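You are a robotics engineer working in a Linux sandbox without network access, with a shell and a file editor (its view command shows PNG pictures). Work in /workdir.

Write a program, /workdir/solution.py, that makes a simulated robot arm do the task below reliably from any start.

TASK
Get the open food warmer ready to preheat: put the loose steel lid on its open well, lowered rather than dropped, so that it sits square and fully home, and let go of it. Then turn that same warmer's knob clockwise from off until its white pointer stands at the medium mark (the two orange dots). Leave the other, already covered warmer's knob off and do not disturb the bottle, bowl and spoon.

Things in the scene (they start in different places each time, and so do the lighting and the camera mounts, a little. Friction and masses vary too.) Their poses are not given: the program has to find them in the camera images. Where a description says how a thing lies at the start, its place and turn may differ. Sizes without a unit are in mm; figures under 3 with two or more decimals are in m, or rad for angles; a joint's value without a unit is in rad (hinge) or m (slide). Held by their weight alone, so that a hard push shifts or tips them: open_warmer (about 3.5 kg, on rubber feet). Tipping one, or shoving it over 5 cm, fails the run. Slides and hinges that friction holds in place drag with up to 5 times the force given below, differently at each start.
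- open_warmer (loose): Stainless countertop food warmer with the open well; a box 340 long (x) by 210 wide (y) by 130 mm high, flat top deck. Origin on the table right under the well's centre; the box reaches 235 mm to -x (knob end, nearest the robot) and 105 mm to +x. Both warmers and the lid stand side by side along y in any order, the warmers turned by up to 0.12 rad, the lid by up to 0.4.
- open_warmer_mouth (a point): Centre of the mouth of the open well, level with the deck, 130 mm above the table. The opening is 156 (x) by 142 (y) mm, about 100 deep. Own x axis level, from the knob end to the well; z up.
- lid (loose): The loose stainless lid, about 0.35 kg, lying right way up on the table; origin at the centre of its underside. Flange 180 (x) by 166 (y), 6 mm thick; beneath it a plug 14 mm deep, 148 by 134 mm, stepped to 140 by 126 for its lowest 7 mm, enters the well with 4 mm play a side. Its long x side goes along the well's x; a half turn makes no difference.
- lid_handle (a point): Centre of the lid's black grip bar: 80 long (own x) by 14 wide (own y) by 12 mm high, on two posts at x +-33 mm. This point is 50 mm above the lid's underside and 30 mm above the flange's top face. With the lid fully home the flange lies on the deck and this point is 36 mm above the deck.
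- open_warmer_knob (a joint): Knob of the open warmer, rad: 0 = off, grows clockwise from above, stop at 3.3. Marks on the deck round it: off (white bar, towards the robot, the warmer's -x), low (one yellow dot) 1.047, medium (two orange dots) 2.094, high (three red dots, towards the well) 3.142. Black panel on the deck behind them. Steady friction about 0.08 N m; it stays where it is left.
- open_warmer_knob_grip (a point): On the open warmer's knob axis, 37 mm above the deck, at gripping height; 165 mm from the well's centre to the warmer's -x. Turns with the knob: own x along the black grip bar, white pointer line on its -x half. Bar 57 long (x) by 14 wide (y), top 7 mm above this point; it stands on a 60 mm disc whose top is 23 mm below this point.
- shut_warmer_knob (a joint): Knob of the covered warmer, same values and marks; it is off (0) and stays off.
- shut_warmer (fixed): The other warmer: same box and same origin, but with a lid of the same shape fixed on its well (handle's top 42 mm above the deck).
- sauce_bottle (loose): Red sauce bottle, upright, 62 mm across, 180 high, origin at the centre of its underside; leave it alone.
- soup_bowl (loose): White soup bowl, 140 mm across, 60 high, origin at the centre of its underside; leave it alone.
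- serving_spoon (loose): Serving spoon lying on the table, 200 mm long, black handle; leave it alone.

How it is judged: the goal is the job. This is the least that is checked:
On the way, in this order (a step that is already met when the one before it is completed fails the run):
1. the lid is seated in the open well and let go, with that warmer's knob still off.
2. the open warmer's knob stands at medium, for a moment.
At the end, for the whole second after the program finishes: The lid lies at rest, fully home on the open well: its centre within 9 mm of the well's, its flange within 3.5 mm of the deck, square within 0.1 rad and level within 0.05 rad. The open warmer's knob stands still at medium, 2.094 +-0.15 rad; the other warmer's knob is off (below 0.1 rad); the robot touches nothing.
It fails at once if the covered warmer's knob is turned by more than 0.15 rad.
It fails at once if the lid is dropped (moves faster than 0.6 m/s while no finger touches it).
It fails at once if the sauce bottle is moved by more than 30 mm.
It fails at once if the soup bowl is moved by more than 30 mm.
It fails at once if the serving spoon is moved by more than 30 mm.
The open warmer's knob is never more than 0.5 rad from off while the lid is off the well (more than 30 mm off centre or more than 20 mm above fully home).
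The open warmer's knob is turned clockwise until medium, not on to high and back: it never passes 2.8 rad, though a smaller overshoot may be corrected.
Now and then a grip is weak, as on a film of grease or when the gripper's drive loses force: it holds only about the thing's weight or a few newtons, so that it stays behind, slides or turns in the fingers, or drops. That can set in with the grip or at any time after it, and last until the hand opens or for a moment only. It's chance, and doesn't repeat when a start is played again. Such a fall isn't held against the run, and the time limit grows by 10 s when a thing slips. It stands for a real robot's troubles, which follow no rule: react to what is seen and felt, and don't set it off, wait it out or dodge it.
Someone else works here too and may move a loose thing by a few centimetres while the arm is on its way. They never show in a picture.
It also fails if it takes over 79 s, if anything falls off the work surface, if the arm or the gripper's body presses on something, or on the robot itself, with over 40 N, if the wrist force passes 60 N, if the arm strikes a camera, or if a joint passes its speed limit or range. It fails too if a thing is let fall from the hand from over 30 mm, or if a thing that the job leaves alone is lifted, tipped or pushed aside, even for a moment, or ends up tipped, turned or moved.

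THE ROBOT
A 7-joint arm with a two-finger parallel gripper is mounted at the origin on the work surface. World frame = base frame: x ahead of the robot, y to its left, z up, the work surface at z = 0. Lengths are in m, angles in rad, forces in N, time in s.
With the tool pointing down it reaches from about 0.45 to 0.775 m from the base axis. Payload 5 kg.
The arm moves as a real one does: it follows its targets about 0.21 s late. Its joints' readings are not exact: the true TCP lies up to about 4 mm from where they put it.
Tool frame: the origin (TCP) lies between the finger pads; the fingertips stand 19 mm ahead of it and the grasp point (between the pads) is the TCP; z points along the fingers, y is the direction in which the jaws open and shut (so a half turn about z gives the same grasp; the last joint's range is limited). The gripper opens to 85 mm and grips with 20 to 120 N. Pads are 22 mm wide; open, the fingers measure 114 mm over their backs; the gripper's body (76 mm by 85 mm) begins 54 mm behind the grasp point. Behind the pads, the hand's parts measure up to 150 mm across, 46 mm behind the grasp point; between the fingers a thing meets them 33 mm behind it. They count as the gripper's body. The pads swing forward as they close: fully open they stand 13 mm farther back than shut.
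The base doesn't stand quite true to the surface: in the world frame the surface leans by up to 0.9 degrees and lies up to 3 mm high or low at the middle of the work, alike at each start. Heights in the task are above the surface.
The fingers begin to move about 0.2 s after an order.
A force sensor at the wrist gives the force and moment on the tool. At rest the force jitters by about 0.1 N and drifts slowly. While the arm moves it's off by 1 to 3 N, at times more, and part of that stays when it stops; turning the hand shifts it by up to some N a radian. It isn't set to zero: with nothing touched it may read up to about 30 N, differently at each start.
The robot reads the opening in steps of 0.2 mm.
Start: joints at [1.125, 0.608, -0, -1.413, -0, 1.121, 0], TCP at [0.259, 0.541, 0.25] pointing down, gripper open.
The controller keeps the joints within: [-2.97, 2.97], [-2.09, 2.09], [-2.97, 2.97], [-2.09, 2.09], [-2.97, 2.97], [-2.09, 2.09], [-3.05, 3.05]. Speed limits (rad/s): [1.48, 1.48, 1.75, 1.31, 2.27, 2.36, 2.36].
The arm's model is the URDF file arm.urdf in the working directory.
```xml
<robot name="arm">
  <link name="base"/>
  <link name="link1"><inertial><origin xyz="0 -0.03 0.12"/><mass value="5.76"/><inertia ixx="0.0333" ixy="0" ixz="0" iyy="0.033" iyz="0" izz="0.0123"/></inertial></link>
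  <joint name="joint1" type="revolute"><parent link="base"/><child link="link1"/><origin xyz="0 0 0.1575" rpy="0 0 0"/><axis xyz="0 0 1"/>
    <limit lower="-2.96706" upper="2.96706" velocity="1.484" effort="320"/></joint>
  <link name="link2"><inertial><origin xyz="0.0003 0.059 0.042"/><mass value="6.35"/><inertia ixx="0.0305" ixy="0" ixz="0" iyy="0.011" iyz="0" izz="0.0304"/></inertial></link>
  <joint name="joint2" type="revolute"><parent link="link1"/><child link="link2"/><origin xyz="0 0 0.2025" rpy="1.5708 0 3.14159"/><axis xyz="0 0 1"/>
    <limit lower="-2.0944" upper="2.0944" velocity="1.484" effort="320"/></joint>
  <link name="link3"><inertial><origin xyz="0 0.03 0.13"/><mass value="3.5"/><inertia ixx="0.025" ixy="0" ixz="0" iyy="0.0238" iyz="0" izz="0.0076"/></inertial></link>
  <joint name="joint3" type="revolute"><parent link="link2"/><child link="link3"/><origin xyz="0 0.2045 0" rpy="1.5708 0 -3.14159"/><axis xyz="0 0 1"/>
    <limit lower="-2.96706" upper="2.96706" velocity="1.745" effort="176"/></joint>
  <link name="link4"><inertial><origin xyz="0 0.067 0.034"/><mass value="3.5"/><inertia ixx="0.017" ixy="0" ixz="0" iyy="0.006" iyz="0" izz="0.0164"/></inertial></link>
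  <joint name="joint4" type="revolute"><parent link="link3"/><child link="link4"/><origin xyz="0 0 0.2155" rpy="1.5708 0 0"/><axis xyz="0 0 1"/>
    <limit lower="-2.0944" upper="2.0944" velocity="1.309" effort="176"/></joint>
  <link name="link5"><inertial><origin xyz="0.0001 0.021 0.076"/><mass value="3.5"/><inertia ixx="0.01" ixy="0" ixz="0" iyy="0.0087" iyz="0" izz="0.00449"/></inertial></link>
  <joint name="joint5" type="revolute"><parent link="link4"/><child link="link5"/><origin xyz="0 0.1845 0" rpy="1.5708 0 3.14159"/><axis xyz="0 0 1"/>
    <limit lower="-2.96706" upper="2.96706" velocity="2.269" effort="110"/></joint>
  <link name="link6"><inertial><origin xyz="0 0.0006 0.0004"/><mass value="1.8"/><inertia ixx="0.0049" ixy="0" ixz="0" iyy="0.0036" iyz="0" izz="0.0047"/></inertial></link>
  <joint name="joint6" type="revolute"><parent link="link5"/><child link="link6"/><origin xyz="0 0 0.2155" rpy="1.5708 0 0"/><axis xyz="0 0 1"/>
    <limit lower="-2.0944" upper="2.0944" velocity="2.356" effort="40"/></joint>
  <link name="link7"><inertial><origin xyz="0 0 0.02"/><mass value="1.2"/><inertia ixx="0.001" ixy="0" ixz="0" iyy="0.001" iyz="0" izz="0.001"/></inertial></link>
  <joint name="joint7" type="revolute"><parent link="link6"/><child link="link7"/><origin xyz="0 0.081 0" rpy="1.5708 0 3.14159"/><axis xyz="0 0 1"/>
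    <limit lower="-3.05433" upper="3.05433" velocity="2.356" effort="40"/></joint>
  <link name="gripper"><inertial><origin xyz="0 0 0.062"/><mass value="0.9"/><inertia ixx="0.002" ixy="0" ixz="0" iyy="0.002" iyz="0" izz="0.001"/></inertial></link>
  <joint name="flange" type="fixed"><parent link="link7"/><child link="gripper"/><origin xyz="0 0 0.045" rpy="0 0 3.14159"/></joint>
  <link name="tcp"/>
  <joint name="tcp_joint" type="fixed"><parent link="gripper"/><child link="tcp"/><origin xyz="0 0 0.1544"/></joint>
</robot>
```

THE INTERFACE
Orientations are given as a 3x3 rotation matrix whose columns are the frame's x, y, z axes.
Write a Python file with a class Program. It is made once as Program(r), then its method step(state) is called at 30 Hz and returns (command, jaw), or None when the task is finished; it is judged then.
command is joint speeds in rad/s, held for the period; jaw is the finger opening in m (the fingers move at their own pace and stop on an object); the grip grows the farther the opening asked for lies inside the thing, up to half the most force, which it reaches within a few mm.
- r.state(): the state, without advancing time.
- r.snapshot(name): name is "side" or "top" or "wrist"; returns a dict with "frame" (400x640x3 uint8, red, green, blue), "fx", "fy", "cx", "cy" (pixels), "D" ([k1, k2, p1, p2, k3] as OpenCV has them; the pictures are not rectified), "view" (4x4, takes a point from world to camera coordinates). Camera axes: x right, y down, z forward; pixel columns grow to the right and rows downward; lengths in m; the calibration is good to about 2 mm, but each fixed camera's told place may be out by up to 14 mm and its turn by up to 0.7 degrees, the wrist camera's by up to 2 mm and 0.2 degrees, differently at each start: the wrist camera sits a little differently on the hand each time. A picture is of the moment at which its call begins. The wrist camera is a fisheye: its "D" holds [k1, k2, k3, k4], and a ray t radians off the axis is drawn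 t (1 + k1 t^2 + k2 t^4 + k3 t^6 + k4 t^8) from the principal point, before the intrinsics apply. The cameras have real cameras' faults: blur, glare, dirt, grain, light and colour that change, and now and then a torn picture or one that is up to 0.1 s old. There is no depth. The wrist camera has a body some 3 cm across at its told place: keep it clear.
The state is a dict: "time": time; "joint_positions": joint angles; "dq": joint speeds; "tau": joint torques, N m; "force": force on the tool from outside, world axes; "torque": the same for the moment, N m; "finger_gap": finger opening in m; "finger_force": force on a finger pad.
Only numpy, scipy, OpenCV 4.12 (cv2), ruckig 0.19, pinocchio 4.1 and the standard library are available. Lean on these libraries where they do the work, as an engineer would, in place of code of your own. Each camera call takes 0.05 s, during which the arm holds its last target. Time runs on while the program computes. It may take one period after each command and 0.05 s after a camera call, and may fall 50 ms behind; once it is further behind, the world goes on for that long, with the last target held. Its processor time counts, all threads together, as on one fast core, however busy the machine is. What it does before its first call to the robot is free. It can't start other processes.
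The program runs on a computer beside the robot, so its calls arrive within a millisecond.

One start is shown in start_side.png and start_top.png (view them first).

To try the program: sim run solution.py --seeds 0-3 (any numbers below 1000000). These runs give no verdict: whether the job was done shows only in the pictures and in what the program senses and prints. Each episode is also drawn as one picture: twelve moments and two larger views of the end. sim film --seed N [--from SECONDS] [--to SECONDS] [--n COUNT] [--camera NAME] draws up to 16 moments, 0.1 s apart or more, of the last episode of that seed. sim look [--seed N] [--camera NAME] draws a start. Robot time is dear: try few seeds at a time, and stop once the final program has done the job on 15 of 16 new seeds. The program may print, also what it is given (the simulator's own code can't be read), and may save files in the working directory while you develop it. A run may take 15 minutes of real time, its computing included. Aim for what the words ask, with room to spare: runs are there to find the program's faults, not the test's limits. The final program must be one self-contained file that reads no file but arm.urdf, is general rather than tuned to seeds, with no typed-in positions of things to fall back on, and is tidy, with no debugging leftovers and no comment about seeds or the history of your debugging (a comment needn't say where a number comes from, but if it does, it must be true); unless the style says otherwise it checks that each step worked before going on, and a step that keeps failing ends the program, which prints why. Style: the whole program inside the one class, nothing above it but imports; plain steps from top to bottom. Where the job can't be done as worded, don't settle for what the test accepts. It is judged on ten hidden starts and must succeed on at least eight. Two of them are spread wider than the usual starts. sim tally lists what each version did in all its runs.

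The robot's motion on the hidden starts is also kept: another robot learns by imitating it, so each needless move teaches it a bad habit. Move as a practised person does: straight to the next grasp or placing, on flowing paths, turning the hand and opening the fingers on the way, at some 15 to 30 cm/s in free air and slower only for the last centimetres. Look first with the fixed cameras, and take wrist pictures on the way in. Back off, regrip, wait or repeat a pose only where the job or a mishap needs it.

View /workdir/start_side.png

View /workdir/start_top.png

```bash
cd /workdir; ls -la; sim --help; sim run --help; sim look --help; sim film --help; nproc; python3 -c "import cv2,pinocchio,ruckig,scipy;print(cv2.__version__)"; python3 -c "import matplotlib"
```

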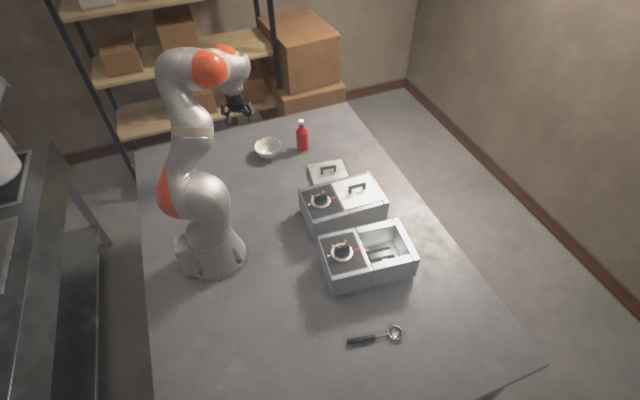

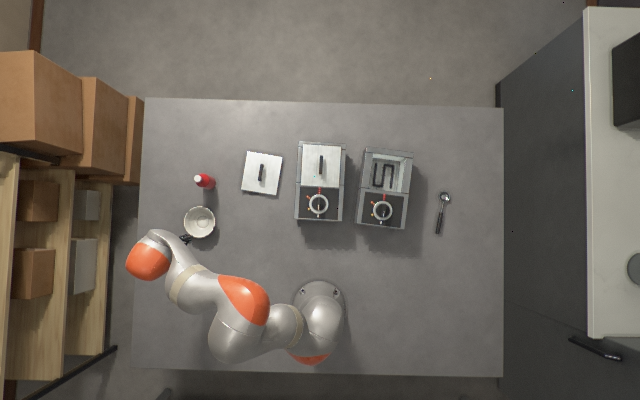

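```text
total 608
drwxr-xr-x  3 agent agent   4096 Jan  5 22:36 .
drwxr-xr-x 23 root  root    4096 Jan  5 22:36 ..
-rw-r--r--  1 agent agent   3293 Jan  1  1970 arm.urdf
drwxr-xr-x  2 agent agent   4096 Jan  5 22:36 pics
-rw-r--r--  1 agent agent 304194 Jan  1  1970 start_side.png
-rw-r--r--  1 agent agent 298200 Jan  1  1970 start_top.png
usage: sim [-h] {run,look,film,tally} ...

positional arguments:
  {run,look,film,tally}

options:
  -h, --help            show this help message and exit
usage: sim run [-h] [--seeds SEEDS] [--film] program

positional arguments:
  program

options:
  -h, --help     show this help message and exit
  --seeds SEEDS
  --film
usage: sim look [-h] [--seed SEED] [--camera CAMERA]

options:
  -h, --help       show this help message and exit
  --seed SEED
  --camera CAMERA
usage: sim film [-h] [--seed SEED] [--from START] [--to STOP] [--n N]
                [--camera CAMERA]

options:
  -h, --help       show this help message and exit
  --seed SEED
  --from START
  --to STOP
  --n N
  --camera CAMERA
4
4.12.0
Traceback (most recent call last):
  File "<string>", line 1, in <module>
    import matplotlib
ModuleNotFoundError: No module named 'matplotlib'
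```

```bash
cd /workdir; mkdir -p data dev; cat > dev/grab.py <<'E'
import numpy as np, pickle, time, os
class Program:
    def __init__(s,r):
        s.r=r
    def step(s,st):
        d={'st':st}
        for n in ['top','side','wrist']:
            d[n]=[s.r.snapshot(n) for i in range(2)]
        fn='/workdir/data/g_%d.pkl'%time.time_ns()
        pickle.dump(d,open(fn,'wb'))
        print(fn, s.r.state()['time'])
        return None
E
time sim run dev/grab.py --seeds 0-11; ls pics data; sim look --seed 0 --camera wrist
```

```text
seed 0: ran (1.6 s)
  peaks (forces smoothed over 0.04 s; joint_speed as a share of its limit): {'wrist_N': 0.02, 'joint_speed': 0.0}
  printed:
    /workdir/data/g_1799188625958583694.pkl 0.3
seed 1: ran (1.6 s)
  peaks (forces smoothed over 0.04 s; joint_speed as a share of its limit): {'wrist_N': 0.02, 'joint_speed': 0.0}
  printed:
    /workdir/data/g_1799188626740009176.pkl 0.3
seed 2: ran (1.6 s)
  peaks (forces smoothed over 0.04 s; joint_speed as a share of its limit): {'wrist_N': 0.02, 'joint_speed': 0.0}
  printed:
    /workdir/data/g_1799188626202192432.pkl 0.3
seed 3: ran (1.6 s)
  peaks (forces smoothed over 0.04 s; joint_speed as a share of its limit): {'wrist_N': 0.02, 'joint_speed': 0.0}
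  printed:
    /workdir/data/g_1799188625967988604.pkl 0.3
seed 4: ran (1.6 s)
  peaks (forces smoothed over 0.04 s; joint_speed as a share of its limit): {'wrist_N': 0.02, 'joint_speed': 0.0}
  printed:
    /workdir/data/g_1799188635346736178.pkl 0.3
seed 5: ran (1.6 s)
  peaks (forces smoothed over 0.04 s; joint_speed as a share of its limit): {'wrist_N': 0.02, 'joint_speed': 0.0}
  printed:
    /workdir/data/g_1799188634880456303.pkl 0.3
seed 6: ran (1.6 s)
  peaks (forces smoothed over 0.04 s; joint_speed as a share of its limit): {'wrist_N': 0.02, 'joint_speed': 0.0}
  printed:
    /workdir/data/g_1799188634650707985.pkl 0.3
seed 7: ran (1.6 s)
  peaks (forces smoothed over 0.04 s; joint_speed as a share of its limit): {'wrist_N': 0.02, 'joint_speed': 0.0}
  printed:
    /workdir/data/g_1799188635892129898.pkl 0.3
seed 8: ran (1.6 s)
  peaks (forces smoothed over 0.04 s; joint_speed as a share of its limit): {'wrist_N': 0.02, 'joint_speed': 0.0}
  printed:
    /workdir/data/g_1799188643196462154.pkl 0.3
seed 9: ran (1.6 s)
  peaks (forces smoothed over 0.04 s; joint_speed as a share of its limit): {'wrist_N': 0.02, 'joint_speed': 0.0}
  printed:
    /workdir/data/g_1799188642805223953.pkl 0.3
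seed 10: ran (1.6 s)
  peaks (forces smoothed over 0.04 s; joint_speed as a share of its limit): {'wrist_N': 0.02, 'joint_speed': 0.0}
  printed:
    /workdir/data/g_1799188643944146865.pkl 0.3
seed 11: ran (1.6 s)
  peaks (forces smoothed over 0.04 s; joint_speed as a share of its limit): {'wrist_N': 0.02, 'joint_speed': 0.0}
  printed:
    /workdir/data/g_1799188644909881365.pkl 0.3
12 run
data:
g_1799188625958583694.pkl
g_1799188625967988604.pkl
g_1799188626202192432.pkl
g_1799188626740009176.pkl
g_1799188634650707985.pkl
g_1799188634880456303.pkl
g_1799188635346736178.pkl
g_1799188635892129898.pkl
g_1799188642805223953.pkl
g_1799188643196462154.pkl
g_1799188643944146865.pkl
g_1799188644909881365.pkl

pics:
picture: /workdir/pics/look_1.png

real	0m27.361s
user	0m0.040s
sys	0m0.016s
```

```bash
cd /workdir/data; i=0; for f in 1799188625958583694 1799188626740009176 1799188626202192432 1799188625967988604 1799188635346736178 1799188634880456303 1799188634650707985 1799188635892129898 1799188643196462154 1799188642805223953 1799188643944146865 1799188644909881365; do mv g_$f.pkl s$i.pkl; i=$((i+1)); done; cd ..
cat > dev/v.py <<'E'
import pickle,numpy as np,cv2
np.set_printoptions(precision=4,suppress=True,linewidth=150)
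T=[];S=[]
for i in range(12):
    d=pickle.load(open(f'data/s{i}.pkl','rb'))
    if i<3:
        print(d['st'])
        for n in ['top','side','wrist']:
            c=d[n][0]; print(n,{k:v for k,v in c.items() if k not in('frame','view')}); print(np.linalg.inv(c['view']))
    T.append(d['top'][0]['frame']);S.append(d['side'][0]['frame'])
def grid(L,n): return np.vstack([np.hstack(L[i:i+n]) for i in range(0,len(L),n)])[...,::-1]
cv2.imwrite('pics/t.png',grid([cv2.resize(t[90:290,170:490],None,fx=2,fy=2,interpolation=cv2.INTER_CUBIC) for t in T],3));cv2.imwrite('pics/s.png',grid(S,3))
E
python3 dev/v.py
```

View /workdir/pics/t.png

View /workdir/pics/s.png

View /workdir/pics/look_1.png

```text
{'time': 0.0, 'joint_positions': array([ 1.125 ,  0.6078,  0.    , -1.4132, -0.    ,  1.1206,  0.    ]), 'dq': array([-0.0031, -0.0015, -0.0026, -0.0005,  0.0014,  0.0046,  0.0003]), 'tau': array([ -0.834 , -58.1536,  -0.8608,  23.9738,  -0.6796,  -0.0236,   0.0067]), 'force': array([  4.4836,   8.5473, -14.3122]), 'torque': array([ 0.1976, -0.2582, -0.0941]), 'finger_force': 0.0, 'finger_gap': 0.085444}
top {'fx': 386.4222222222222, 'fy': 386.5611111111111, 'cx': 321.1, 'cy': 199.57777777777778, 'D': array([ 0.0087, -0.0566, -0.0003,  0.0001,  0.0376])}
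[[-0.013  -0.9988  0.0463  0.4201]
 [-0.9999  0.013  -0.0006 -0.0118]
 [-0.     -0.0463 -0.9989  1.7633]
 [ 0.      0.      0.      1.    ]]
side {'fx': 386.4222222222222, 'fy': 386.5611111111111, 'cx': 321.1, 'cy': 199.57777777777778, 'D': array([ 0.0087, -0.0566, -0.0003,  0.0001,  0.0376])}
[[ 0.9348 -0.2707  0.2301  0.1213]
 [-0.3549 -0.6826  0.6388 -1.0244]
 [-0.0158 -0.6788 -0.7342  1.2819]
 [ 0.      0.      0.      1.    ]]
wrist {'fx': 247.50400000000002, 'fy': 247.604, 'cx': 319.03200000000004, 'cy': 202.93200000000002, 'D': array([-0.0203, -0.0004, -0.0003, -0.0003])}
[[ 0.9029 -0.4149 -0.1126  0.2743]
 [-0.4299 -0.8714 -0.2364  0.6081]
 [-0.      0.2618 -0.9651  0.3735]
 [ 0.      0.      0.      1.    ]]
{'time': 0.0, 'joint_positions': array([ 1.125 ,  0.6078,  0.    , -1.4132,  0.    ,  1.1206, -0.    ]), 'dq': array([-0.0026, -0.0003,  0.0033,  0.0022,  0.0018,  0.0023,  0.0012]), 'tau': array([ -0.833 , -58.1463,  -0.8573,  23.9824,  -0.6732,  -0.0208,   0.0066]), 'force': array([ 1.2534, -8.1985, -3.692 ]), 'torque': array([-0.0844,  0.027 , -0.1043]), 'finger_force': 0.0, 'finger_gap': 0.085444}
top {'fx': 386.4222222222222, 'fy': 386.5611111111111, 'cx': 321.1, 'cy': 199.57777777777778, 'D': array([ 0.0087, -0.0566, -0.0003,  0.0001,  0.0376])}
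[[-0.02   -0.9984  0.0537  0.3929]
 [-0.9998  0.0205  0.0079  0.0018]
 [-0.009  -0.0535 -0.9985  1.7784]
 [ 0.      0.      0.      1.    ]]
side {'fx': 386.4222222222222, 'fy': 386.5611111111111, 'cx': 321.1, 'cy': 199.57777777777778, 'D': array([ 0.0087, -0.0566, -0.0003,  0.0001,  0.0376])}
[[ 0.9231 -0.3067  0.2322  0.1214]
 [-0.383  -0.6768  0.6287 -1.0109]
 [-0.0357 -0.6693 -0.7422  1.2973]
 [ 0.      0.      0.      1.    ]]
wrist {'fx': 247.50400000000002, 'fy': 247.604, 'cx': 319.03200000000004, 'cy': 202.93200000000002, 'D': array([-0.0203, -0.0004, -0.0003, -0.0003])}
[[ 0.9029 -0.4149 -0.1126  0.2743]
 [-0.4299 -0.8714 -0.2364  0.6081]
 [-0.      0.2618 -0.9651  0.3735]
 [ 0.      0.      0.      1.    ]]
{'time': 0.0, 'joint_positions': array([ 1.125 ,  0.6078,  0.    , -1.4132, -0.    ,  1.1206,  0.    ]), 'dq': array([ 0.0019,  0.0009,  0.0018, -0.0027,  0.0015,  0.0007,  0.0003]), 'tau': array([ -0.8341, -58.153 ,  -0.8682,  23.9737,  -0.6776,  -0.0231,  -0.0011]), 'force': array([ -0.3359,  -3.0829, -12.2957]), 'torque': array([ 0.1221,  0.1635, -0.0456]), 'finger_force': 0.0, 'finger_gap': 0.085444}
top {'fx': 386.4222222222222, 'fy': 386.5611111111111, 'cx': 321.1, 'cy': 199.57777777777778, 'D': array([ 0.0087, -0.0566, -0.0003,  0.0001,  0.0376])}
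[[ 0.0136 -0.9984  0.0552  0.4116]
 [-0.9998 -0.0144 -0.0144  0.0149]
 [ 0.0152 -0.055  -0.9984  1.7924]
 [ 0.      0.      0.      1.    ]]
side {'fx': 386.4222222222222, 'fy': 386.5611111111111, 'cx': 321.1, 'cy': 199.57777777777778, 'D': array([ 0.0087, -0.0566, -0.0003,  0.0001,  0.0376])}
[[ 0.9281 -0.2789  0.2466  0.1202]
 [-0.3723 -0.6919  0.6186 -1.0021]
 [-0.0019 -0.666  -0.746   1.3205]
 [ 0.      0.      0.      1.    ]]
wrist {'fx': 247.50400000000002, 'fy': 247.604, 'cx': 319.03200000000004, 'cy': 202.93200000000002, 'D': array([-0.0203, -0.0004, -0.0003, -0.0003])}
[[ 0.9029 -0.4149 -0.1126  0.2743]
 [-0.4299 -0.8714 -0.2364  0.6081]
 [-0.      0.2618 -0.9651  0.3735]
 [ 0.      0.      0.      1.    ]]
```

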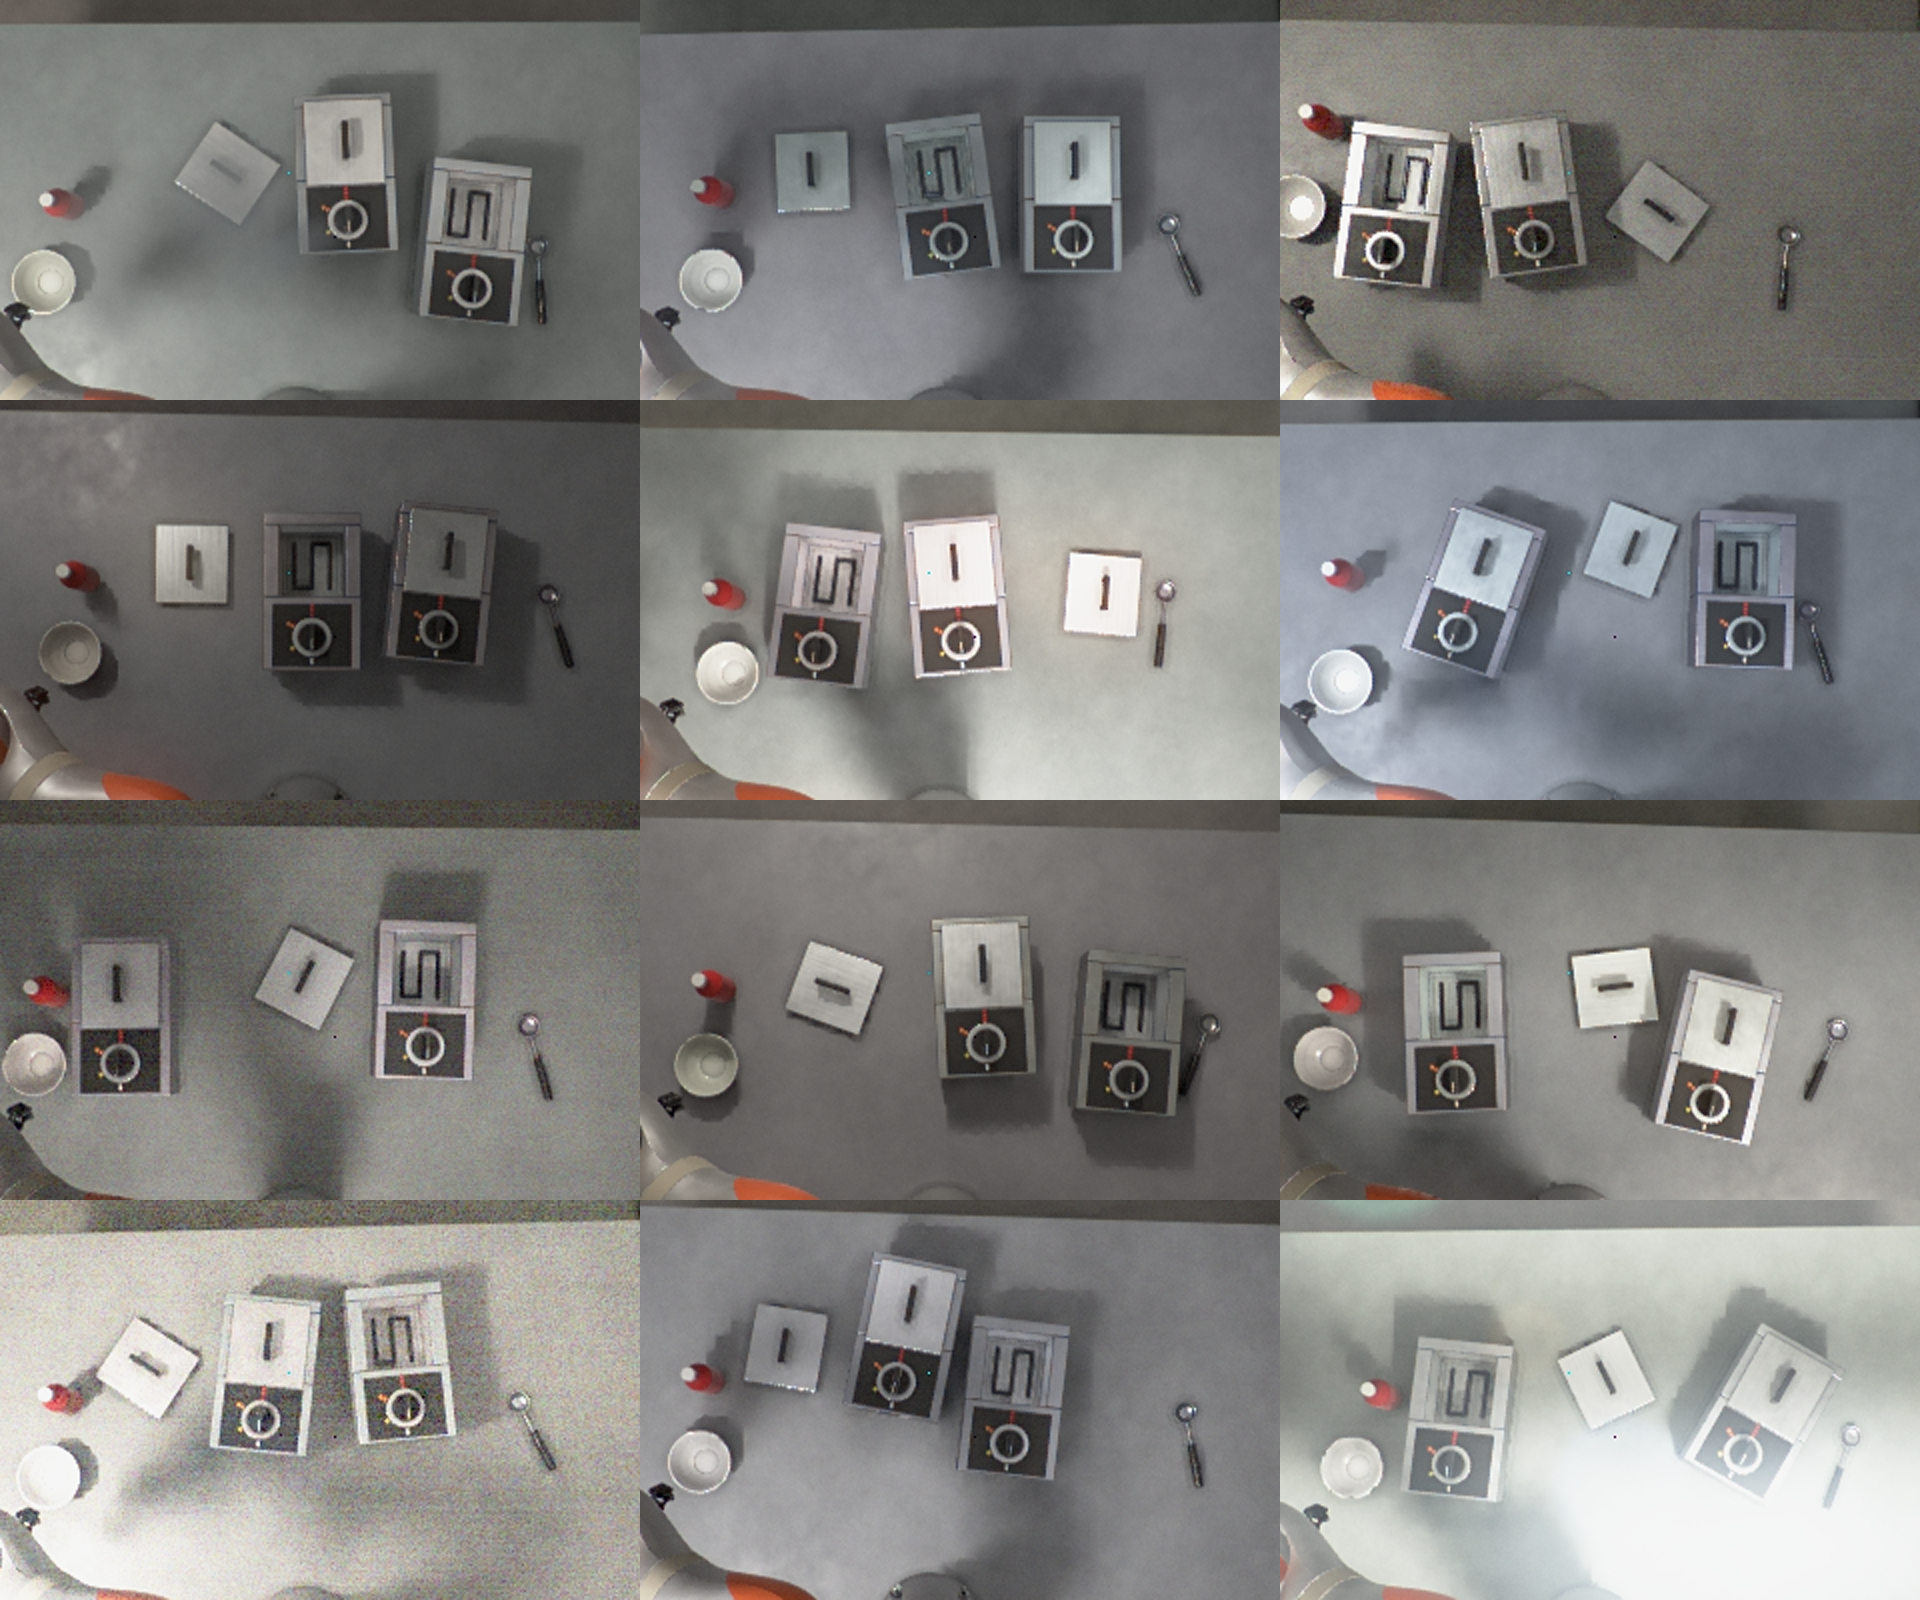

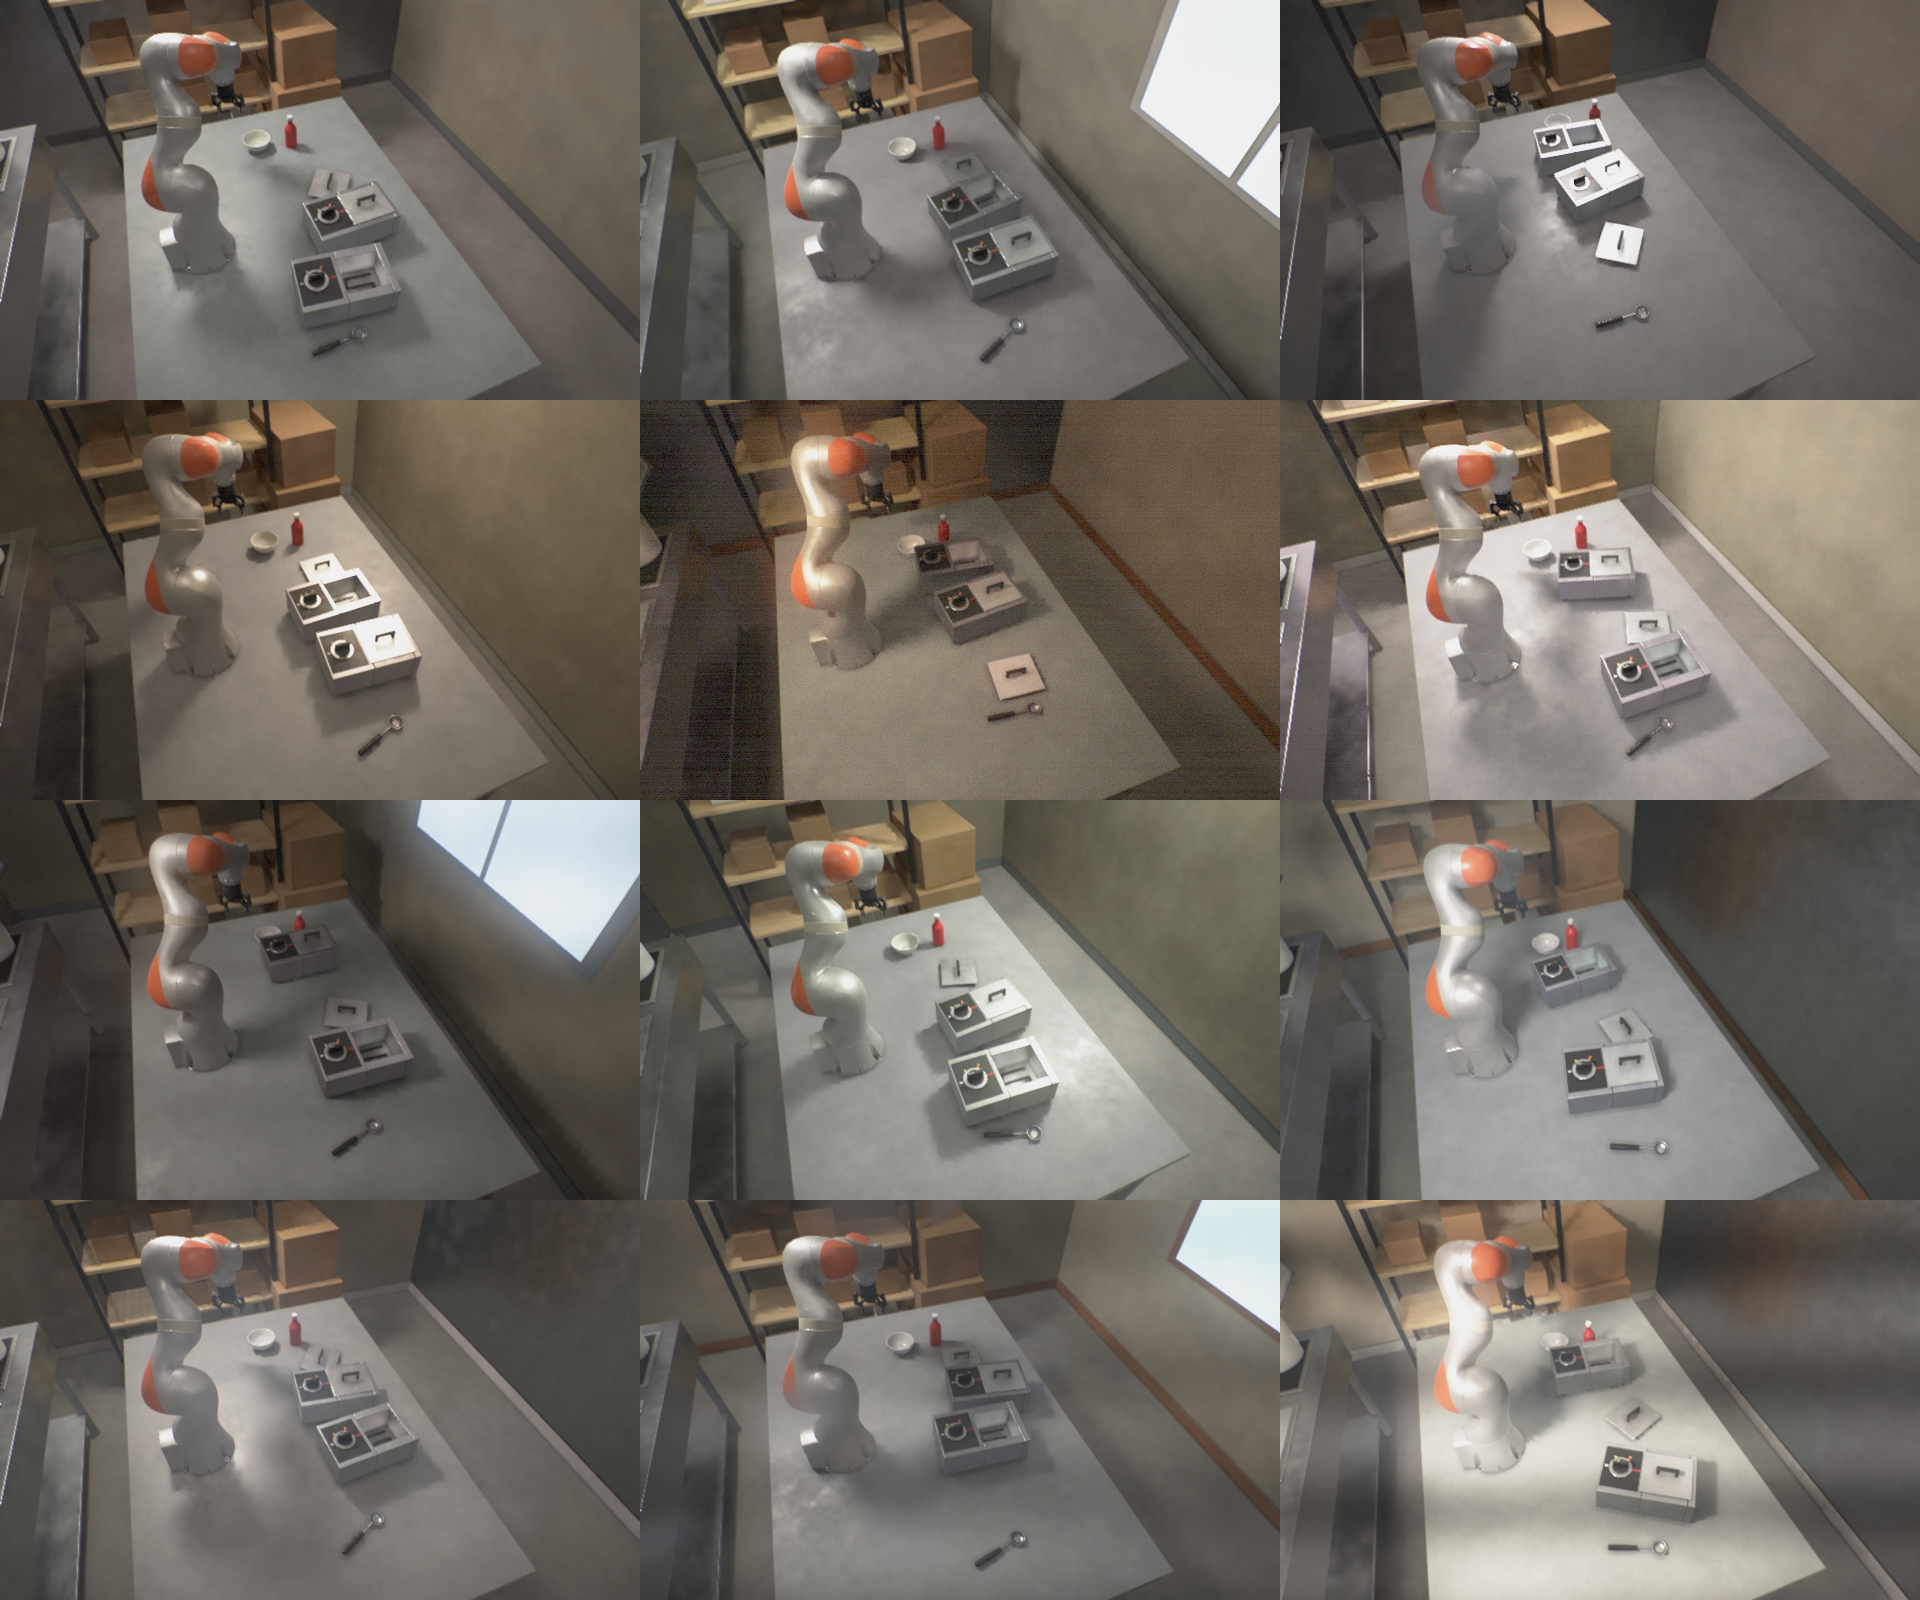

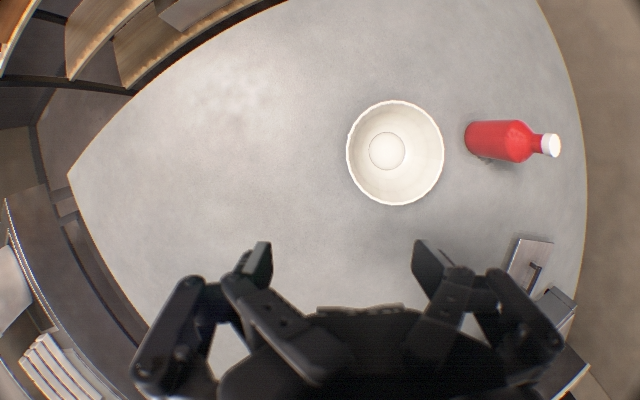

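```bash
cd /workdir; cat > dev/fly.py <<'E'
import numpy as np, pickle, time, pinocchio as pin
class Program:
    def __init__(s,r):
        s.r=r; s.m=pin.buildModelFromUrdf('arm.urdf'); s.d=s.m.createData(); s.f=s.m.getFrameId('tcp')
        s.q=r.state()['joint_positions'].copy(); s.g=s.run(); s.log=[]; s.pics=[]; s.jaw=.085
    def step(s,st):
        s.st=st; s.log.append((st,s.q.copy(),s.jaw))
        return next(s.g,None)
    def to(s,p):
        c,n=np.cos(p[3]),np.sin(p[3]); R=np.array([[c,-n,0],[n,c,0],[0,0,1]])@s.R0
        q=s.q.copy()
        for i in range(3):
            pin.framesForwardKinematics(s.m,s.d,q); T=s.d.oMf[s.f]
            e=np.r_[p[:3]-T.translation,pin.log3(R@T.rotation.T)]
            J=pin.computeFrameJacobian(s.m,s.d,q,s.f,pin.LOCAL_WORLD_ALIGNED); J[:,2]=0
            q+=np.linalg.pinv(J)@e
        v=(q-s.q)*30; s.q=q; return v,s.jaw
    def snap(s):
        st=s.r.state(); c=s.r.snapshot('wrist'); c['st']=st; s.pics.append(c)
    def run(s):
        pin.framesForwardKinematics(s.m,s.d,s.q); T=s.d.oMf[s.f].copy()
        s.R0=pin.exp3(np.array([0,0,-1.125]))@T.rotation; print(s.R0.round(3))
        s.snap(); print((np.linalg.inv(s.pics[0]['view']@T.homogeneous)).round(4))
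        p=np.r_[T.translation,1.125]
        for g,D,jaw in [([.6,.3,.25,0],2.5,.05),([.6,.3,.16,0],1,.05),([.6,.3,.26,0],1,.014),([.58,0,.26,0],2,.014),([.43,0,.22,0],1.5,.05),([.43,-.27,.26,0],2,.05),([.6,-.27,.22,0],1.5,.05)]:
            g=np.array(g); N=int(D*30); s.jaw=jaw
            for i in range(1,N+1):
                u=i/N; yield s.to(p+(g-p)*(3*u*u-2*u**3))
                if i%12==0: s.snap()
            p=g
            for i in range(18): yield s.to(p)
            s.snap(); print(len(s.pics)-1)
        pickle.dump((s.log,s.pics),open('/workdir/data/fly.pkl','wb'))
E
time sim run dev/fly.py --seeds 1; cat > dev/v2.py <<'E'
import pickle,numpy as np,cv2
np.set_printoptions(precision=4,suppress=True,linewidth=170)
log,pics=pickle.load(open('data/fly.pkl','rb'))
for st,q,j in log[:100]: print(round(st['time'],3),q[0].round(4),st['joint_positions'][0].round(4),st['dq'][0].round(3),st['force'].round(1),st['torque'].round(2),st['finger_gap'])
print(log[-1][1]-log[-1][0]['joint_positions'])
L=[p['frame'] for p in pics[2::3]][:12]
cv2.imwrite('pics/t.png',np.vstack([np.hstack(L[i:i+3]) for i in range(0,len(L)-2,3)])[...,::-1])
E
python3 dev/v2.py
```

View /workdir/pics/t.png

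```text
seed 1: ran (18.7 s)
  peaks (forces smoothed over 0.04 s; joint_speed as a share of its limit): {'wrist_N': 1.44, 'joint_speed': 0.36}
  printed:
    [[ 1.  0. -0.]
     [ 0. -1.  0.]
     [-0. -0. -1.]]
    [[ 1.400e-03 -9.651e-01 -2.618e-01  6.690e-02]
     [ 1.000e+00  1.400e-03  4.000e-04 -1.470e-02]
     [ 0.000e+00 -2.618e-01  9.651e-01 -1.232e-01]
     [ 0.000e+00  0.000e+00  0.000e+00  1.000e+00]]
    7
    10
    13
    19
    23
    29
    33
seed 1 drawn, picture: /workdir/pics/film_13_1.png
1 run
0.0 1.125 1.125 -0.003 [ 1.3 -8.2 -3.7] [-0.08  0.03 -0.1 ] 0.085444
0.083 1.1246 1.125 -0.002 [ 1.2 -8.1 -3.8] [-0.09  0.04 -0.1 ] 0.085444
0.117 1.1236 1.125 -0.003 [ 1.4 -8.2 -3.7] [-0.09  0.04 -0.1 ] 0.085444
0.15 1.1218 1.1249 -0.002 [ 1.2 -8.1 -3.7] [-0.09  0.04 -0.11] 0.085444
0.183 1.1193 1.1248 -0.003 [ 1.1 -7.8 -3.6] [-0.09  0.05 -0.11] 0.085444
0.217 1.1162 1.1244 -0.015 [ 1.  -7.9 -3.7] [-0.07  0.06 -0.1 ] 0.085444
0.25 1.1125 1.1237 -0.023 [ 1.  -7.8 -4.1] [-0.08  0.05 -0.1 ] 0.085444
0.283 1.1081 1.1226 -0.039 [ 1.  -7.6 -3.7] [-0.07  0.06 -0.1 ] 0.082
0.317 1.1031 1.121 -0.057 [ 0.8 -7.5 -3.3] [-0.07  0.07 -0.1 ] 0.077736
0.35 1.0976 1.1189 -0.072 [ 0.7 -7.6 -3.4] [-0.07  0.07 -0.11] 0.073144
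0.383 1.0915 1.1163 -0.085 [ 0.4 -8.  -3.9] [-0.07  0.07 -0.11] 0.068552
0.417 1.0848 1.1131 -0.102 [ 0.6 -7.2 -3.4] [-0.06  0.07 -0.09] 0.06396
0.45 1.0775 1.1093 -0.121 [ 0.4 -7.5 -3.5] [-0.06  0.06 -0.11] 0.05904
0.533 1.0698 1.0977 -0.141 [ 0.8 -7.5 -3.2] [-0.1   0.01 -0.11] 0.050184
0.567 1.0616 1.0932 -0.131 [ 2.  -7.6 -2.9] [-0.1   0.01 -0.11] 0.05002
0.6 1.0528 1.0887 -0.136 [ 0.9 -7.6 -3.8] [-0.08  0.06 -0.11] 0.05002
0.633 1.0436 1.0838 -0.153 [ 0.2 -7.3 -4.3] [-0.07  0.08 -0.11] 0.05002
0.667 1.034 1.0783 -0.177 [ 0.2 -7.4 -4.4] [-0.06  0.07 -0.11] 0.05002
0.7 1.0239 1.0721 -0.198 [ 0.7 -7.7 -4.6] [-0.07  0.08 -0.11] 0.05002
0.733 1.0135 1.0652 -0.215 [ 0.2 -7.2 -5. ] [-0.06  0.08 -0.11] 0.05002
0.767 1.0026 1.0576 -0.236 [ 0.9 -7.  -4.1] [-0.07  0.07 -0.11] 0.05002
0.8 0.9914 1.0495 -0.254 [ 0.4 -8.1 -3.6] [-0.06  0.08 -0.12] 0.05002
0.833 0.9799 1.0407 -0.27 [ 0.1 -7.8 -3.5] [-0.06  0.07 -0.11] 0.05002
0.867 0.968 1.0315 -0.286 [ 0.5 -7.5 -4.3] [-0.07  0.07 -0.11] 0.05002
0.9 0.9558 1.0218 -0.3 [ 0.7 -7.4 -3.6] [-0.06  0.06 -0.11] 0.05002
0.983 0.9434 0.9961 -0.297 [ 2.7 -9.  -3.7] [-0.11 -0.01 -0.12] 0.05002
1.017 0.9307 0.9868 -0.262 [ 2.  -9.1 -3.2] [-0.1  -0.   -0.12] 0.05002
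1.05 0.9178 0.9781 -0.262 [ 0.2 -8.2 -3. ] [-0.06  0.06 -0.11] 0.05002
1.083 0.9047 0.9692 -0.278 [-0.2 -7.5 -3.2] [-0.05  0.08 -0.12] 0.05002
1.117 0.8914 0.9597 -0.296 [-0.1 -7.8 -4. ] [-0.05  0.09 -0.11] 0.05002
1.15 0.878 0.9495 -0.316 [-0.5 -8.1 -5. ] [-0.05  0.08 -0.13] 0.05002
1.183 0.8644 0.9386 -0.335 [-0.4 -7.8 -4.2] [-0.06  0.1  -0.13] 0.05002
1.217 0.8508 0.9272 -0.353 [ 0.6 -7.5 -3.8] [-0.05  0.07 -0.12] 0.05002
1.25 0.8371 0.9153 -0.364 [ 0.8 -7.8 -3.4] [-0.06  0.07 -0.12] 0.05002
1.283 0.8233 0.903 -0.375 [ 1.1 -7.3 -3.2] [-0.06  0.07 -0.13] 0.05002
1.317 0.8095 0.8903 -0.384 [ 0.9 -8.1 -2.6] [-0.06  0.07 -0.13] 0.05002
1.35 0.7958 0.8774 -0.392 [ 0.7 -7.9 -3.3] [-0.07  0.06 -0.14] 0.05002
1.433 0.782 0.8449 -0.366 [ 4.4 -7.9 -4.9] [-0.11 -0.03 -0.13] 0.05002
1.467 0.7684 0.8335 -0.321 [ 2.6 -8.1 -4.5] [-0.11 -0.   -0.13] 0.05002
1.5 0.7548 0.823 -0.307 [ 0.9 -8.2 -4. ] [-0.06  0.05 -0.13] 0.05002
1.533 0.7413 0.8126 -0.321 [ 0.1 -7.1 -3.5] [-0.04  0.08 -0.14] 0.05002
1.567 0.7279 0.8017 -0.333 [ 0.2 -7.2 -4.2] [-0.04  0.09 -0.13] 0.05002
1.6 0.7147 0.7902 -0.348 [-0.1 -6.4 -4.7] [-0.04  0.07 -0.13] 0.05002
1.633 0.7016 0.7784 -0.361 [-0.  -6.9 -4.4] [-0.04  0.08 -0.14] 0.05002
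1.667 0.6887 0.7662 -0.37 [-0.5 -6.8 -3.8] [-0.04  0.07 -0.14] 0.05002
1.7 0.6761 0.7537 -0.377 [-0.  -8.5 -4.2] [-0.05  0.07 -0.14] 0.05002
1.733 0.6637 0.7411 -0.38 [ 0.6 -7.4 -4.2] [-0.04  0.06 -0.14] 0.05002
1.767 0.6515 0.7284 -0.383 [ 0.  -7.4 -3.5] [-0.05  0.07 -0.13] 0.05002
1.8 0.6396 0.7157 -0.382 [ 0.2 -7.2 -2.6] [-0.05  0.06 -0.13] 0.05002
1.883 0.628 0.6848 -0.34 [ 2.  -8.3 -2.4] [-0.09 -0.03 -0.14] 0.05002
1.917 0.6166 0.6743 -0.295 [ 2.2 -8.8 -3. ] [-0.1  -0.01 -0.14] 0.05002
1.95 0.6056 0.6647 -0.284 [ 2.  -7.6 -4.2] [-0.05  0.06 -0.13] 0.05002
1.983 0.5949 0.6553 -0.283 [ 0.3 -7.9 -3.4] [-0.04  0.07 -0.14] 0.05002
2.017 0.5845 0.6458 -0.288 [ 0.3 -7.8 -4.2] [-0.03  0.08 -0.13] 0.05002
2.05 0.5745 0.636 -0.295 [ 0.6 -7.7 -3.5] [-0.03  0.09 -0.13] 0.05002
2.083 0.5649 0.6261 -0.301 [ 1.6 -7.  -3.7] [-0.04  0.07 -0.13] 0.05002
2.117 0.5556 0.616 -0.302 [ 0.4 -7.6 -4.1] [-0.04  0.07 -0.13] 0.05002
2.15 0.5467 0.606 -0.301 [ 1.2 -6.8 -4.1] [-0.04  0.06 -0.14] 0.05002
2.183 0.5383 0.5961 -0.296 [ 1.8 -7.4 -4. ] [-0.04  0.05 -0.14] 0.05002
2.217 0.5302 0.5863 -0.29 [ 1.9 -8.  -4.4] [-0.04  0.05 -0.14] 0.05002
2.25 0.5225 0.5767 -0.285 [ 2.4 -7.6 -4.2] [-0.04  0.04 -0.13] 0.05002
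2.333 0.5153 0.5542 -0.243 [ 2.4 -8.9 -3.3] [-0.08 -0.01 -0.13] 0.05002
2.367 0.5085 0.5468 -0.204 [ 2.3 -8.5 -3.4] [-0.07  0.   -0.14] 0.05002
2.4 0.5021 0.5401 -0.19 [ 1.4 -8.8 -2.9] [-0.05  0.05 -0.13] 0.05002
2.433 0.4962 0.5338 -0.187 [ 0.4 -8.8 -3.7] [-0.03  0.06 -0.13] 0.05002
2.467 0.4907 0.5276 -0.186 [ 0.9 -8.5 -3.8] [-0.03  0.07 -0.13] 0.05002
2.5 0.4857 0.5214 -0.188 [ 1.3 -7.6 -3.6] [-0.03  0.06 -0.13] 0.05002
2.533 0.4812 0.5153 -0.182 [ 0.7 -7.4 -3.5] [-0.03  0.05 -0.13] 0.05002
2.567 0.4772 0.5093 -0.177 [ 1.2 -7.9 -4.4] [-0.04  0.05 -0.14] 0.05002
2.6 0.4737 0.5036 -0.166 [ 0.8 -7.7 -3.5] [-0.04  0.05 -0.13] 0.05002
2.633 0.4707 0.4982 -0.158 [ 1.3 -8.1 -3.2] [-0.03  0.04 -0.13] 0.05002
2.667 0.4682 0.4931 -0.147 [ 1.3 -8.2 -2.8] [-0.04  0.04 -0.13] 0.05002
2.7 0.4662 0.4884 -0.135 [ 1.3 -8.8 -3.1] [-0.04  0.04 -0.13] 0.05002
2.783 0.4648 0.4785 -0.099 [ 1.5 -8.1 -2.8] [-0.05  0.02 -0.12] 0.05002
2.817 0.4639 0.4756 -0.081 [ 1.2 -8.7 -3.1] [-0.06  0.03 -0.13] 0.05002
2.85 0.4636 0.4731 -0.067 [ 1.6 -8.4 -3.5] [-0.04  0.04 -0.12] 0.05002
2.883 0.4636 0.471 -0.056 [ 0.9 -8.1 -3.5] [-0.04  0.04 -0.13] 0.05002
2.917 0.4636 0.4693 -0.045 [ 0.9 -8.5 -3.8] [-0.05  0.04 -0.13] 0.05002
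2.95 0.4636 0.4679 -0.038 [ 0.7 -8.4 -3.6] [-0.03  0.03 -0.12] 0.05002
2.983 0.4636 0.4668 -0.028 [ 0.8 -8.2 -3.8] [-0.04  0.04 -0.12] 0.05002
3.017 0.4636 0.466 -0.024 [ 1.2 -8.2 -3.7] [-0.03  0.04 -0.13] 0.05002
3.05 0.4636 0.4654 -0.015 [ 1.1 -8.3 -3.8] [-0.03  0.04 -0.13] 0.05002
3.083 0.4636 0.4649 -0.013 [ 1.  -8.1 -3.7] [-0.03  0.04 -0.12] 0.05002
3.117 0.4636 0.4646 -0.007 [ 1.1 -8.  -3.6] [-0.03  0.06 -0.13] 0.05002
3.15 0.4636 0.4643 -0.005 [ 1.1 -7.8 -3.6] [-0.02  0.06 -0.12] 0.05002
3.183 0.4636 0.4641 -0.005 [ 1.  -7.8 -3.7] [-0.02  0.05 -0.13] 0.05002
3.217 0.4636 0.464 -0.006 [ 1.1 -7.9 -3.6] [-0.02  0.05 -0.12] 0.05002
3.25 0.4636 0.4639 -0.002 [ 1.2 -7.8 -3.8] [-0.02  0.05 -0.12] 0.05002
3.283 0.4636 0.4638 -0.002 [ 1.  -7.8 -3.7] [-0.02  0.06 -0.13] 0.05002
3.317 0.4636 0.4638 0.0 [ 0.8 -7.9 -3.7] [-0.03  0.05 -0.13] 0.05002
3.35 0.4636 0.4637 0.002 [ 0.8 -8.2 -3.6] [-0.03  0.06 -0.11] 0.05002
3.383 0.4636 0.4637 -0.001 [ 0.9 -8.  -3.8] [-0.02  0.06 -0.13] 0.05002
3.417 0.4636 0.4637 -0.002 [ 1.  -7.7 -3.6] [-0.02  0.05 -0.12] 0.05002
3.45 0.4636 0.4637 0.001 [ 0.7 -7.7 -3.6] [-0.02  0.06 -0.12] 0.05002
3.533 0.4636 0.4637 -0.002 [ 0.8 -7.8 -3.6] [-0.02  0.05 -0.12] 0.05002
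3.567 0.4636 0.4637 -0.001 [ 0.8 -7.9 -3.8] [-0.02  0.06 -0.12] 0.05002
3.6 0.4636 0.4637 0.0 [ 0.9 -7.9 -3.7] [-0.03  0.05 -0.12] 0.05002
3.633 0.4636 0.4637 0.002 [ 1.  -7.9 -3.5] [-0.03  0.06 -0.12] 0.05002
3.667 0.4636 0.4637 0.0 [ 0.7 -7.8 -3.4] [-0.02  0.06 -0.13] 0.05002
3.7 0.4636 0.4637 -0.0 [ 0.8 -8.1 -3.5] [-0.01  0.06 -0.12] 0.05002
[0.     0.0001 0.     0.0001 0.     0.0001 0.    ]

real	0m40.723s
user	0m0.038s
sys	0m0.016s
```

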